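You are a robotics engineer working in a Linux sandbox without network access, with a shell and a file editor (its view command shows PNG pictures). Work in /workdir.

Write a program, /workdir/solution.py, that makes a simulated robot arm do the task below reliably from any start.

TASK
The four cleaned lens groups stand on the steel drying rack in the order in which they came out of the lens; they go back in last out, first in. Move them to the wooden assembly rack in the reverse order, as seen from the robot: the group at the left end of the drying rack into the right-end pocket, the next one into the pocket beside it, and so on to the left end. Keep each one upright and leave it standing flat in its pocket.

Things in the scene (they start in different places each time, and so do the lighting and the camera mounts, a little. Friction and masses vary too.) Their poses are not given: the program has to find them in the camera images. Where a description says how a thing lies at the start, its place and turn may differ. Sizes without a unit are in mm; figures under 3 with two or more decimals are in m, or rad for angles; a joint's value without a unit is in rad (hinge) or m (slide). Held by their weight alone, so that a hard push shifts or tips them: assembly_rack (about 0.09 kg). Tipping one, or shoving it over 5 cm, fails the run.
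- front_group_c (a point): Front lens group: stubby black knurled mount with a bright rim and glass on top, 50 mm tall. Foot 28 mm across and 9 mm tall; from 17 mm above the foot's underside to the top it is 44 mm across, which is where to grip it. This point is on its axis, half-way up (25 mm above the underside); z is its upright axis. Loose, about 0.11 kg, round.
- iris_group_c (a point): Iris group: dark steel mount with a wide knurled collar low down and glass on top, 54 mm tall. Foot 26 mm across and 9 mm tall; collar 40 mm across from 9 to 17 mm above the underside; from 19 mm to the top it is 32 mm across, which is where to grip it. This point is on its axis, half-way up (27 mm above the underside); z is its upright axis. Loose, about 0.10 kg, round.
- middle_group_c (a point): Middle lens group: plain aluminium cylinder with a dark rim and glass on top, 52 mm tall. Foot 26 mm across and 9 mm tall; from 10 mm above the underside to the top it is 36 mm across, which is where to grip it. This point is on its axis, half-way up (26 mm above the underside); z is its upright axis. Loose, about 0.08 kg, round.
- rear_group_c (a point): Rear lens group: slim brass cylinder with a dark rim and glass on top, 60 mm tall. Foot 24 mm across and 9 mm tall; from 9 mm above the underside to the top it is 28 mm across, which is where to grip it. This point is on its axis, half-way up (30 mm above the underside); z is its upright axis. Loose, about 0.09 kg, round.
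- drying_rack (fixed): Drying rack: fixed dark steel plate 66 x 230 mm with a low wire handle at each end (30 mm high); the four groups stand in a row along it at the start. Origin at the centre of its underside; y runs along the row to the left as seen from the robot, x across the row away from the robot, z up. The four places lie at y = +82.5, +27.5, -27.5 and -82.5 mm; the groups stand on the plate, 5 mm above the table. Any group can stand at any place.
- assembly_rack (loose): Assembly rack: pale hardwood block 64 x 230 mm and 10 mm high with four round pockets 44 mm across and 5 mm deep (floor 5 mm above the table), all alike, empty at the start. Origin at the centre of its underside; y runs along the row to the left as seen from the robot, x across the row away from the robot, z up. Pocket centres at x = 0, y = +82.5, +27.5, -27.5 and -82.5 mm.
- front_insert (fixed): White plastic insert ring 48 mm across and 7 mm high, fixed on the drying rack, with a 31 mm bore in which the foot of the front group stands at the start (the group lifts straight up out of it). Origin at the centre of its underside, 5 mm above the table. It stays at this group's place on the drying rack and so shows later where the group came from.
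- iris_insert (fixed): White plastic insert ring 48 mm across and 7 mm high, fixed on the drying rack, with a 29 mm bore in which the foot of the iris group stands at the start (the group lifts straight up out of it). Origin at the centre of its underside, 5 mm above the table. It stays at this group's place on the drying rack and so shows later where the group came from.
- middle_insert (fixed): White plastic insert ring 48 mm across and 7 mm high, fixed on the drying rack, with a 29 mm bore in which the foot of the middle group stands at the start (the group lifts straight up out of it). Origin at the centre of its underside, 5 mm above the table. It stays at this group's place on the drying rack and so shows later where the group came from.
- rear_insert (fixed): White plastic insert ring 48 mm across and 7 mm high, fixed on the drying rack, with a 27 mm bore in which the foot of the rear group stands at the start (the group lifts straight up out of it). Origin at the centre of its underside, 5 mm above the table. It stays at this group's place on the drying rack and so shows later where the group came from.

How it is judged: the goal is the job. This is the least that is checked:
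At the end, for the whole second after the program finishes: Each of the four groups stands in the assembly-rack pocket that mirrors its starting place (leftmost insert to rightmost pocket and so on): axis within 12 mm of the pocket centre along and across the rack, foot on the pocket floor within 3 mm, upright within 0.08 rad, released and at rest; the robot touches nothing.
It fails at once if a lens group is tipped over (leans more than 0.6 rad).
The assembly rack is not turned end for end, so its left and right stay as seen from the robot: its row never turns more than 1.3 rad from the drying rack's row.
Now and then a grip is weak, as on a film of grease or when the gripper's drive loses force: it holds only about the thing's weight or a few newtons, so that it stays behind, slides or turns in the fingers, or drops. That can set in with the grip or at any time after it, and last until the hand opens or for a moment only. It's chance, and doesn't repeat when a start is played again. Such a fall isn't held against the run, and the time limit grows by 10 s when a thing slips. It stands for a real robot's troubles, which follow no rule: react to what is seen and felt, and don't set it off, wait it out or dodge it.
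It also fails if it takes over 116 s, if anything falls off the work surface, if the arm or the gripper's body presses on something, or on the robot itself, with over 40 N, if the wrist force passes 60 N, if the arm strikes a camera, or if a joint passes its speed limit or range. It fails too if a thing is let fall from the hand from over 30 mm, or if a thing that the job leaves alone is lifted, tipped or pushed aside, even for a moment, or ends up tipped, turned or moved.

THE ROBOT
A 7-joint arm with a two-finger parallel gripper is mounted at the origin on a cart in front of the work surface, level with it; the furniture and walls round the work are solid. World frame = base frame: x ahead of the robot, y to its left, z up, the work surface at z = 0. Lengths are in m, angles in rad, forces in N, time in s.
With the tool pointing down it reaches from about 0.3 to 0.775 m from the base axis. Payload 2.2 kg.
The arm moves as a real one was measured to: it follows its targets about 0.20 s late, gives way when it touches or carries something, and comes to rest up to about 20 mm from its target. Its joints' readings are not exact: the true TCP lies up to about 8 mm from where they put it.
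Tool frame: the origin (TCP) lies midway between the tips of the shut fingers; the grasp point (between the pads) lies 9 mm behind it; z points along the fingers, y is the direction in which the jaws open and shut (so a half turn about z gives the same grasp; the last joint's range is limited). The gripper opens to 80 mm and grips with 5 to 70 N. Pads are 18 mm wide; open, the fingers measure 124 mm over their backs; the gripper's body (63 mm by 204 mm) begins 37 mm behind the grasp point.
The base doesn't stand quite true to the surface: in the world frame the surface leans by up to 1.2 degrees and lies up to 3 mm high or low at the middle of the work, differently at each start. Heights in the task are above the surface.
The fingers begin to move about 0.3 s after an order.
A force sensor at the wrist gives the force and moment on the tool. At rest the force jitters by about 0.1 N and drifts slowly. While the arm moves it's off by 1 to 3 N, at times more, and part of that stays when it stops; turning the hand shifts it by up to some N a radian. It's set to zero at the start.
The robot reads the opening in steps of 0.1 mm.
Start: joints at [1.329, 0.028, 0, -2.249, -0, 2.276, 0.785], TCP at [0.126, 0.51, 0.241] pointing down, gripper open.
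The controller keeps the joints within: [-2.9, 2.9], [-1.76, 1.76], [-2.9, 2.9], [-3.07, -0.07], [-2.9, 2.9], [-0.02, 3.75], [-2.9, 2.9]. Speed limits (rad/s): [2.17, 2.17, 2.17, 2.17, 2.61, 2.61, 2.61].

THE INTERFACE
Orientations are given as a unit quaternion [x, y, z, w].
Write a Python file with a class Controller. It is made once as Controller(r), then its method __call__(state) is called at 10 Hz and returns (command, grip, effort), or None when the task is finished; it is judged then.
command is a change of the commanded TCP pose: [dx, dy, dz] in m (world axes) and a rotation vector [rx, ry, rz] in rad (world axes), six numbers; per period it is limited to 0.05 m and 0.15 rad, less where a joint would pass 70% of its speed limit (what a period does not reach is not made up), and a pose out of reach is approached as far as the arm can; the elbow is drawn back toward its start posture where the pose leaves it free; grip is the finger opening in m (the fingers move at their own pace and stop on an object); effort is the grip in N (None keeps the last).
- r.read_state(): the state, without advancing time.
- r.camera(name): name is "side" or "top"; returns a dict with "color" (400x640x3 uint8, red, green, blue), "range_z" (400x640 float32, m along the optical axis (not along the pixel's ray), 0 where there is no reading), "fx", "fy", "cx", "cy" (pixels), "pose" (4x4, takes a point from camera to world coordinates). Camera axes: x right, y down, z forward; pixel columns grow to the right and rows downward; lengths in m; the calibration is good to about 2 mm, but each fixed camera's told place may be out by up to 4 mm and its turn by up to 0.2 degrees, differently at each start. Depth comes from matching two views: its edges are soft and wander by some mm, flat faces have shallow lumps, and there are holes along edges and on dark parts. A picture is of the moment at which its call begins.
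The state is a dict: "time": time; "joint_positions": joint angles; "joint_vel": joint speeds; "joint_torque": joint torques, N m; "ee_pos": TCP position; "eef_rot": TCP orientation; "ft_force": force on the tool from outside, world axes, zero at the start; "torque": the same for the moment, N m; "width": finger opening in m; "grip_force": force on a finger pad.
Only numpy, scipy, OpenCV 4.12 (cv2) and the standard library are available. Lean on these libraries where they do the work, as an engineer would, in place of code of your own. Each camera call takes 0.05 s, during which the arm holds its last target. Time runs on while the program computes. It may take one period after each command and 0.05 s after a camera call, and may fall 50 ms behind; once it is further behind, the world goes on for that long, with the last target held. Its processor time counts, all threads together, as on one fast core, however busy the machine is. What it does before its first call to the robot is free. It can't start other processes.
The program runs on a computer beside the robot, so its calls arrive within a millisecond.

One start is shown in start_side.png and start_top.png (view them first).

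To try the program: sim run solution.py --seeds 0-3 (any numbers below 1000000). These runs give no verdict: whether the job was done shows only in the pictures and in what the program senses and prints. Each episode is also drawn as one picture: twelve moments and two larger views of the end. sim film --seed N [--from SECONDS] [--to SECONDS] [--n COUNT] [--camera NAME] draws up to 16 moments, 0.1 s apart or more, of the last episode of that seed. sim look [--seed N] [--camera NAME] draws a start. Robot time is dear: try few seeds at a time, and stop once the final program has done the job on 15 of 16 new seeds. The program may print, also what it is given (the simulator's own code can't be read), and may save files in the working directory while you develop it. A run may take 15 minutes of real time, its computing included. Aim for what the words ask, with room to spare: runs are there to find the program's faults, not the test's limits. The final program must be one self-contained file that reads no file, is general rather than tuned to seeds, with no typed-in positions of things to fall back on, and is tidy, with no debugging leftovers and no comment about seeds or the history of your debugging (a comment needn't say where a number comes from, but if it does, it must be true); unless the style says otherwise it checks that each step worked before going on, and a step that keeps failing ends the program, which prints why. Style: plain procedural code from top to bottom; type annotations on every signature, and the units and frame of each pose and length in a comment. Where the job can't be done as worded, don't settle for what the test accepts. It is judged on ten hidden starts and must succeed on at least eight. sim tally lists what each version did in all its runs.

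View /workdir/start_side.png

View /workdir/start_top.png

```bash
cd /workdir; ls -la; sim --help; sim run --help; nproc; python3 -c "import sys,scipy;print(sys.version,scipy.__version__)"
```

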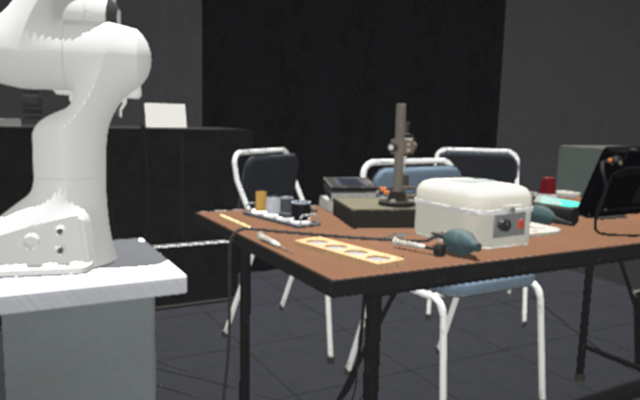

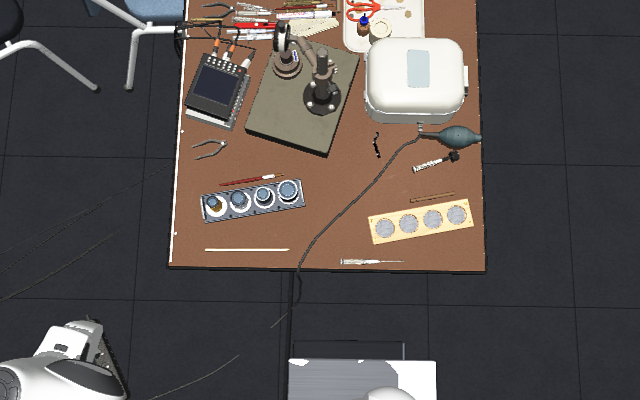

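```text
total 648
drwxr-xr-x  3 agent agent   4096 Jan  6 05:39 .
drwxr-xr-x 23 root  root    4096 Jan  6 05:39 ..
drwxr-xr-x  2 agent agent   4096 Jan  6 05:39 pics
-rw-r--r--  1 agent agent 318621 Jan  1  1970 start_side.png
-rw-r--r--  1 agent agent 329604 Jan  1  1970 start_top.png
usage: sim [-h] {run,look,film,tally} ...

positional arguments:
  {run,look,film,tally}

options:
  -h, --help            show this help message and exit
usage: sim run [-h] [--seeds SEEDS] [--film] program

positional arguments:
  program

options:
  -h, --help     show this help message and exit
  --seeds SEEDS
  --film
4
3.13.15 (main, Aug  5 2026, 12:25:43) [GCC 15.3.0] 1.16.1
```

```bash
cd /workdir; mkdir -p data; cat > probe.py <<'E'
import numpy as np, pickle, time, os
class Controller:
    def __init__(s, r):
        s.r=r
        d={'state':r.read_state(),'top':[r.camera('top') for _ in range(4)],'side':[r.camera('side') for _ in range(2)]}
        n=len([f for f in os.listdir('/workdir/data') if f.startswith('p')])
        pickle.dump(d,open(f'/workdir/data/p{n}_{os.getpid()}.pkl','wb'))
        print(d['state']); 
        for k in ('top','side'):
            c=d[k][0]; print(k,c['fx'],c['fy'],c['cx'],c['cy'],np.round(c['pose'],4))
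    def __call__(s,state):
        return None
E
sim run probe.py --seeds 0-5; ls data pics; sim look --help; sim film --help
```

```text
seed 0: ran (1.6 s)
  peaks (forces smoothed over 0.04 s; joint_speed as a share of its limit): {'wrist_N': 0.03, 'joint_speed': 0.0}
  printed:
    {'time': 0.0, 'joint_positions': array([ 1.32888657e+00,  3.04997565e-02,  1.25989570e-04, -2.25433749e+00,
           -1.07169538e-07,  2.27594609e+00,  7.85425514e-01]), 'joint_vel': array([-0.00066892, -0.00011974, -0.00067729,  0.0002661 ,  0.00012334,
            0.00085578,  0.00035731]), 'joint_torque': array([ -0.09339056, -30.41957018,  -0.05646037,  21.80338865,
             0.46909173,   2.57702895,   0.05776286]), 'ee_pos': array([0.12507363, 0.50717702, 0.23723161]), 'eef_rot': array([ 0.78722235,  0.61665324, -0.00350076,  0.00274002]), 'ft_force': array([0., 0., 0.]), 'torque': array([-0.00266923, -0.00172656, -0.00401494]), 'grip_force': 0.0, 'width': 0.08047599999999999}
    top 595.6106107975342 595.6106107975342 323.24383787910625 202.39333240147963 [[-0.0029 -0.9779  0.2091  0.2272]
     [-0.9999  0.0049  0.009   0.0798]
     [-0.0099 -0.209  -0.9779  1.3417]
     [ 0.      0.      0.      1.    ]]
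    side 605.1084979723394 605.1084979723394 314.36284440336516 205.80690572744032 [[ 0.8727 -0.0894  0.4801 -0.1433]
     [-0.4875 -0.1041  0.8669 -1.0747]
     [-0.0275 -0.9905 -0.1344  0.2362]
     [ 0.      0.      0.      1.    ]]
seed 1: ran (1.6 s)
  peaks (forces smoothed over 0.04 s; joint_speed as a share of its limit): {'wrist_N': 0.04, 'joint_speed': 0.0}
  printed:
    {'time': 0.0, 'joint_positions': array([ 1.32890290e+00,  3.05637116e-02,  1.03222631e-04, -2.25431691e+00,
            4.34832351e-06,  2.27599512e+00,  7.85393266e-01]), 'joint_vel': array([-0.00055465,  0.00031859,  0.00081017,  0.00142083,  0.00080597,
            0.00065903,  0.00019855]), 'joint_torque': array([ -0.48563521, -30.0718574 ,  -0.43344904,  21.97382774,
             0.48324809,   2.60744393,   0.05735072]), 'ee_pos': array([0.12507962, 0.50718901, 0.23721127]), 'eef_rot': array([ 0.78721529,  0.61666226, -0.00349942,  0.00273715]), 'ft_force': array([0., 0., 0.]), 'torque': array([ 0.00396198, -0.00906484,  0.00268192]), 'grip_force': 0.0, 'width': 0.08047599999999999}
    top 595.6106107975342 595.6106107975342 323.24383787910625 202.39333240147963 [[-0.019  -0.9854  0.1689  0.2511]
     [-0.9998  0.0177 -0.0091  0.0847]
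     [ 0.006  -0.1691 -0.9856  1.34  ]
     [ 0.      0.      0.      1.    ]]
    side 605.1084979723394 605.1084979723394 314.36284440336516 205.80690572744032 [[ 0.8771 -0.1095  0.4677 -0.1213]
     [-0.4797 -0.1505  0.8644 -1.0665]
     [-0.0242 -0.9825 -0.1845  0.2804]
     [ 0.      0.      0.      1.    ]]
seed 2: ran (1.6 s)
  peaks (forces smoothed over 0.04 s; joint_speed as a share of its limit): {'wrist_N': 0.05, 'joint_speed': 0.0}
  printed:
    {'time': 0.0, 'joint_positions': array([ 1.32892444e+00,  3.05046601e-02,  1.13659511e-04, -2.25434778e+00,
           -1.35677969e-05,  2.27600284e+00,  7.85404138e-01]), 'joint_vel': array([ 3.79485076e-04,  5.65272916e-04,  2.78080480e-04,  5.03675335e-05,
            4.55730934e-04,  5.37047190e-04, -2.45683455e-05]), 'joint_torque': array([ 1.47523685e-03, -3.04959574e+01,  3.06004177e-02,  2.17645297e+01,
            4.67928916e-01,  2.57062806e+00,  5.29473114e-02]), 'ee_pos': array([0.12506402, 0.50718743, 0.2372295 ]), 'eef_rot': array([ 0.78720525,  0.61667521, -0.00348114,  0.00273138]), 'ft_force': array([0., 0., 0.]), 'torque': array([ 0.00099781,  0.00520565, -0.00283519]), 'grip_force': 0.0, 'width': 0.08047599999999999}
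    top 595.6106107975342 595.6106107975342 323.24383787910625 202.39333240147963 [[-0.0241 -0.9781  0.2068  0.2087]
     [-0.9995  0.028   0.0158  0.0578]
     [-0.0212 -0.2063 -0.9783  1.3608]
     [ 0.      0.      0.      1.    ]]
    side 605.1084979723394 605.1084979723394 314.36284440336516 205.80690572744032 [[ 0.8805 -0.0824  0.4669 -0.1222]
     [-0.4736 -0.1047  0.8745 -1.0766]
     [-0.0232 -0.9911 -0.1312  0.245 ]
     [ 0.      0.      0.      1.    ]]
seed 3: ran (1.6 s)
  peaks (forces smoothed over 0.04 s; joint_speed as a share of its limit): {'wrist_N': 0.04, 'joint_speed': 0.0}
  printed:
    {'time': 0.0, 'joint_positions': array([ 1.32884984e+00,  3.05169618e-02,  8.21508671e-05, -2.25433791e+00,
            2.67426407e-05,  2.27598139e+00,  7.85409188e-01]), 'joint_vel': array([ 1.20687574e-04,  3.54236952e-04, -2.69543956e-05, -2.54306557e-04,
           -1.03590231e-04, -6.59307152e-05,  4.45176337e-05]), 'joint_torque': array([  0.53638447, -30.4055894 ,   0.54587687,  21.80032962,
             0.46400979,   2.57900922,   0.05723032]), 'ee_pos': array([0.12511317, 0.50717339, 0.23722548]), 'eef_rot': array([ 0.78724757,  0.61662109, -0.00349981,  0.00272691]), 'ft_force': array([0., 0., 0.]), 'torque': array([-0.00263687, -0.00366573, -0.00560554]), 'grip_force': 0.0, 'width': 0.08047599999999999}
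    top 595.6106107975342 595.6106107975342 323.24383787910625 202.39333240147963 [[-0.0122 -0.9773  0.2116  0.2021]
     [-0.9999  0.0145  0.0095  0.0684]
     [-0.0123 -0.2114 -0.9773  1.35  ]
     [ 0.      0.      0.      1.    ]]
    side 605.1084979723394 605.1084979723394 314.36284440336516 205.80690572744032 [[ 0.8769 -0.0337  0.4794 -0.1487]
     [-0.4786 -0.1517  0.8648 -1.0779]
     [ 0.0436 -0.9878 -0.1492  0.2384]
     [ 0.      0.      0.      1.    ]]
seed 4: ran (1.6 s)
  peaks (forces smoothed over 0.04 s; joint_speed as a share of its limit): {'wrist_N': 0.04, 'joint_speed': 0.0}
  printed:
    {'time': 0.0, 'joint_positions': array([ 1.32890693e+00,  3.05688098e-02,  1.09028131e-04, -2.25428724e+00,
            7.97721680e-06,  2.27598590e+00,  7.85373590e-01]), 'joint_vel': array([-2.63786734e-04, -1.02263613e-03, -1.90405963e-04,  2.48004015e-04,
            4.41499412e-05,  2.29296528e-04,  1.82122679e-04]), 'joint_torque': array([ -0.33137057, -30.05546346,  -0.29079752,  21.98318817,
             0.47733316,   2.61386922,   0.05135458]), 'ee_pos': array([0.12507653, 0.50719969, 0.23722058]), 'eef_rot': array([ 0.78720695,  0.61667297, -0.00349429,  0.00273124]), 'ft_force': array([0., 0., 0.]), 'torque': array([ 0.01041182, -0.00747821,  0.01118111]), 'grip_force': 0.0, 'width': 0.08047599999999999}
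    top 595.6106107975342 595.6106107975342 323.24383787910625 202.39333240147963 [[-0.071  -0.9773  0.1995  0.2464]
     [-0.9975  0.0698 -0.0128  0.0865]
     [-0.0014 -0.1999 -0.9798  1.3393]
     [ 0.      0.      0.      1.    ]]
    side 605.1084979723394 605.1084979723394 314.36284440336516 205.80690572744032 [[ 0.8717 -0.0679  0.4853 -0.1335]
     [-0.4899 -0.1487  0.859  -1.0639]
     [ 0.0139 -0.9865 -0.1629  0.2839]
     [ 0.      0.      0.      1.    ]]
seed 5: ran (1.6 s)
  peaks (forces smoothed over 0.04 s; joint_speed as a share of its limit): {'wrist_N': 0.06, 'joint_speed': 0.0}
  printed:
    {'time': 0.0, 'joint_positions': array([ 1.32891040e+00,  3.04798084e-02,  1.04639980e-04, -2.25438092e+00,
            1.10886206e-05,  2.27595945e+00,  7.85368564e-01]), 'joint_vel': array([-0.00036374, -0.00104787,  0.00051031, -0.00015207,  0.00059022,
           -0.00112479, -0.00034275]), 'joint_torque': array([ -0.12697998, -30.54862302,  -0.09259897,  21.73315394,
             0.46528747,   2.56556945,   0.05981266]), 'ee_pos': array([0.12506815, 0.50716506, 0.23722449]), 'eef_rot': array([ 0.78720625,  0.61667375, -0.00350724,  0.00273996]), 'ft_force': array([0., 0., 0.]), 'torque': array([-0.00087992,  0.00235526,  0.00377551]), 'grip_force': 0.0, 'width': 0.08047599999999999}
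    top 595.6106107975342 595.6106107975342 323.24383787910625 202.39333240147963 [[-0.0352 -0.9759  0.2154  0.205 ]
     [-0.9992  0.0388  0.0127  0.0589]
     [-0.0207 -0.2148 -0.9764  1.362 ]
     [ 0.      0.      0.      1.    ]]
    side 605.1084979723394 605.1084979723394 314.36284440336516 205.80690572744032 [[ 0.889  -0.0882  0.4493 -0.1137]
     [-0.457  -0.1081  0.8829 -1.081 ]
     [-0.0293 -0.9902 -0.1364  0.2333]
     [ 0.      0.      0.      1.    ]]
6 run
data:
p0_861.pkl
p1_858.pkl
p2_866.pkl
p3_863.pkl
p4_896.pkl
p5_899.pkl

pics:
usage: sim look [-h] [--seed SEED] [--camera CAMERA]

options:
  -h, --help       show this help message and exit
  --seed SEED
  --camera CAMERA
usage: sim film [-h] [--seed SEED] [--from START] [--to STOP] [--n N]
                [--camera CAMERA]

options:
  -h, --help       show this help message and exit
  --seed SEED
  --from START
  --to STOP
  --n N
  --camera CAMERA
```

```bash
cd /workdir; cat > view1.py <<'E'
import numpy as np,pickle,glob,cv2
fs=sorted(glob.glob('data/p*.pkl'))
def cloud(c,z=None):
    z=c['range_z'] if z is None else z
    v,u=np.indices(z.shape)
    P=np.stack([(u-c['cx'])/c['fx']*z,(v-c['cy'])/c['fy']*z,z],-1)
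    return P@c['pose'][:3,:3].T+c['pose'][:3,3]
rows=[];rows2=[]
for f in fs:
    d=pickle.load(open(f,'rb'));c=d['top'][0]
    P=cloud(c)
    h=np.clip((P[...,2]+.015)/.085*255,0,255).astype(np.uint8)
    h=cv2.applyColorMap(h,cv2.COLORMAP_TURBO);h[c['range_z']==0]=0
    s=np.s_[130:300,150:510]
    rows.append(np.hstack([cv2.resize(x[s],None,fx=2.5,fy=2.5,interpolation=cv2.INTER_NEAREST) for x in (c['color'][...,::-1],h)]))
    print(np.nanstd([np.where(x['range_z']>0,x['range_z'],np.nan)[230:250,320:340] for x in d['top']],0).mean(), P[230:250,320:340,2].std(), np.std([x['color'][230:250,320:340] for x in d['top']],0).mean())
cv2.imwrite('a.png',np.vstack(rows[:3]));cv2.imwrite('b.png',np.vstack(rows[3:]))
E
python3 view1.py
```

View /workdir/a.png

View /workdir/b.png

```text
0.0026209005 0.11636781908762499 0.3709175279519
0.0024306197 0.003120416749760829 0.36327350208013126
0.0024335734 0.003052666380307194 0.3586816442943186
0.0024739217 0.06773280549066857 0.3700560235937337
0.0024095126 0.003303970983398601 0.34097169447225756
0.0024484936 0.0030718931883819177 0.3566359417164053
```

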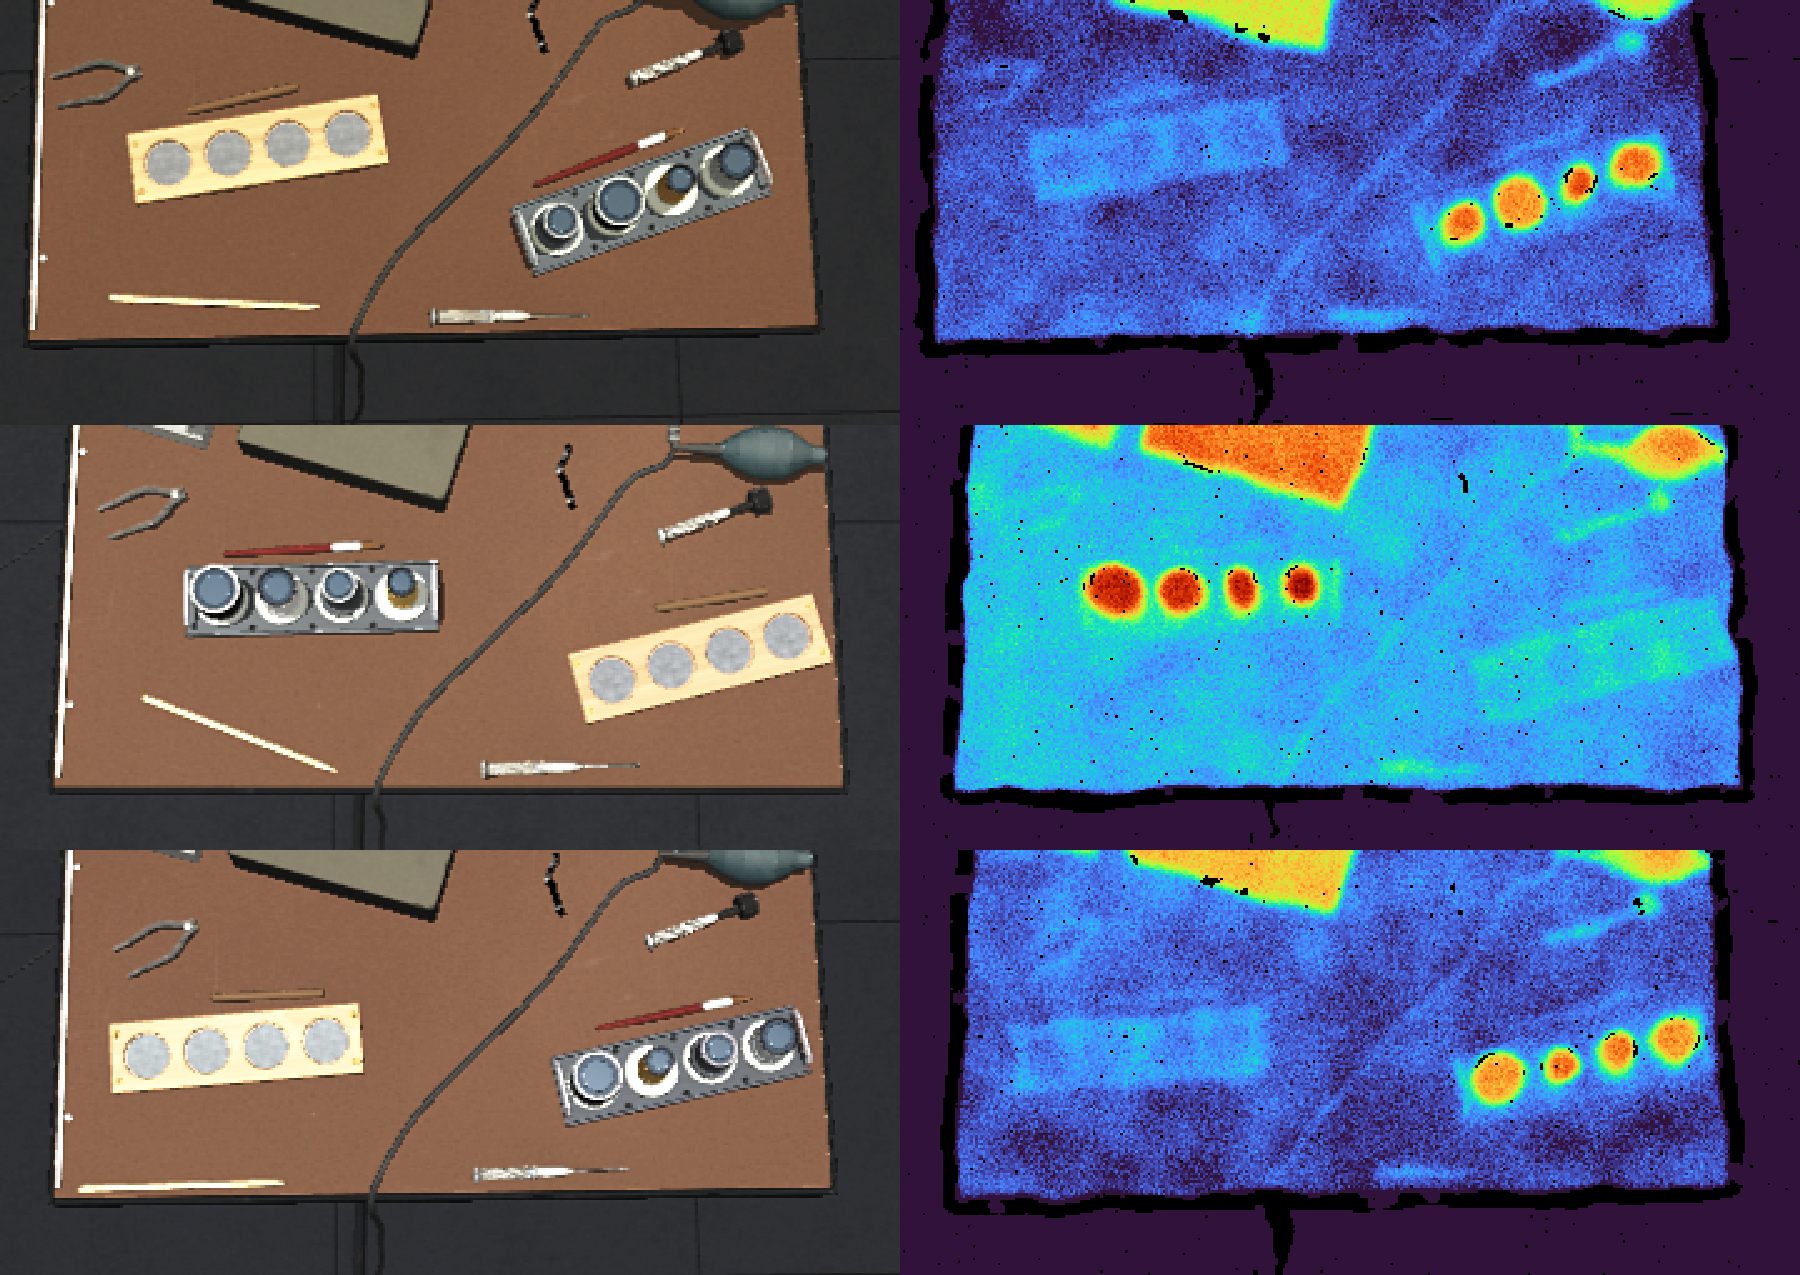

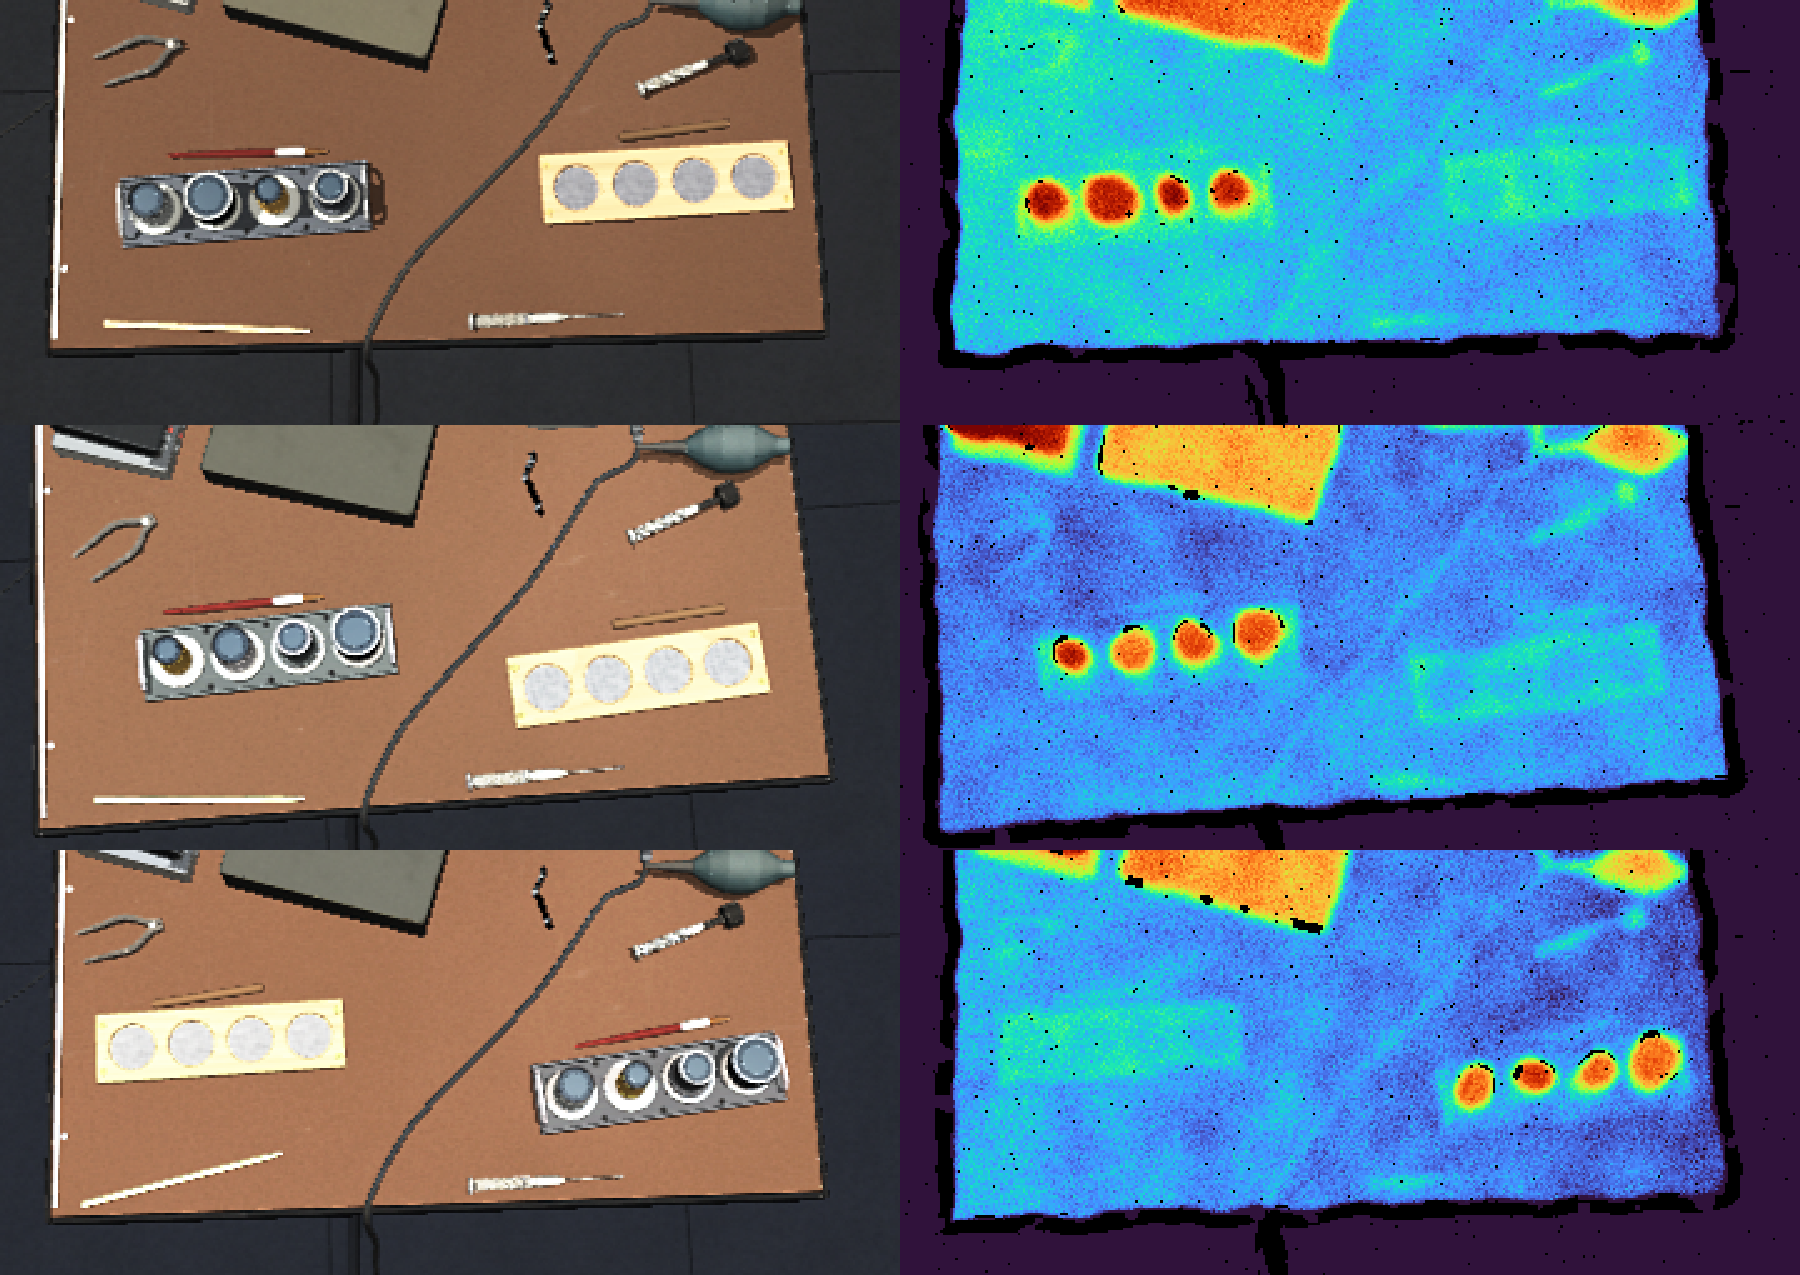

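```bash
cd /workdir; cat > view2.py <<'E'
from view1 import *
rows=[]
for f in fs:
    d=pickle.load(open(f,'rb'))
    for k in ('top','side'):
        c=d[k][0]
        z=np.array([x['range_z'] for x in d[k]]); z=np.where((z>0).all(0),z.mean(0),0)
        P=cloud(c,z); col=c['color'].astype(int)
        m=(z>0)&(P[...,0]>.33)&(P[...,0]<.7)&(abs(P[...,1])<.35)&(abs(P[...,2])<.03)&(col[...,0]>col[...,2]*1.5)&(col[...,0]<200)
        Q=P[m]
        for _ in range(4):
            A=np.c_[Q[:,0]-.5,Q[:,1],np.ones(len(Q))];w=np.linalg.lstsq(A,Q[:,2],rcond=None)[0];r=Q[:,2]-A@w;Q=Q[abs(r)<2.5*r.std()]
        print(f,k,np.round(np.degrees(w[:2]),2),round(w[2]*1e3,1),round(r.std()*1e3,2),len(Q),Q.min(0).round(3),Q.max(0).round(3))
    rows.append(cv2.resize(d['side'][0]['color'][130:310,170:470,::-1],None,fx=3,fy=3,interpolation=cv2.INTER_CUBIC))
cv2.imwrite('a.png',np.vstack([np.hstack(rows[i:i+2]) for i in (0,2,4)]))
E
python3 view2.py
```

View /workdir/a.png

```text
0.0026209005 0.11636781908762499 0.3709175279519
0.0024306197 0.003120416749760829 0.36327350208013126
0.0024335734 0.003052666380307194 0.3586816442943186
0.0024739217 0.06773280549066857 0.3700560235937337
0.0024095126 0.003303970983398601 0.34097169447225756
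0.0024484936 0.0030718931883819177 0.3566359417164053
data/p0_861.pkl top [-1.    0.05] -7.5 2.08 27080 [ 0.345 -0.27  -0.016] [0.7  0.35 0.  ]
data/p0_861.pkl side [-0.85  0.08] -1.3 1.51 5181 [ 0.345 -0.281 -0.008] [0.7   0.35  0.004]
data/p1_858.pkl top [0.05 0.53] 3.7 2.15 27417 [ 0.348 -0.274 -0.004] [0.7   0.35  0.012]
data/p1_858.pkl side [0.01 0.79] -0.4 1.76 1823 [ 0.343 -0.276 -0.008] [0.699 0.349 0.007]
data/p2_866.pkl top [1.26 0.21] -6.9 2.23 27371 [ 0.347 -0.279 -0.017] [0.7   0.35  0.004]
data/p2_866.pkl side [1.43 0.53] -4.7 1.87 4395 [ 0.343 -0.28  -0.013] [0.7   0.35  0.006]
data/p3_863.pkl top [0.23 0.96] 4.8 2.19 26827 [ 0.349 -0.272 -0.006] [0.7   0.35  0.016]
data/p3_863.pkl side [0.43 1.18] 2.6 1.5 6165 [ 0.337 -0.276 -0.006] [0.7   0.349 0.013]
data/p4_896.pkl top [-0.99 -0.25] 0.4 2.2 27507 [ 0.341 -0.274 -0.008] [0.7   0.35  0.009]
data/p4_896.pkl side [-0.7  -0.02] 3.1 1.73 6763 [ 0.341 -0.28  -0.003] [0.7   0.349 0.009]
data/p5_899.pkl top [0.05 0.99] -1.5 2.26 27164 [ 0.345 -0.274 -0.012] [0.7  0.35 0.01]
data/p5_899.pkl side [-0.08  1.06] 2.5 1.77 5397 [ 0.338 -0.284 -0.007] [0.7   0.349 0.013]
```

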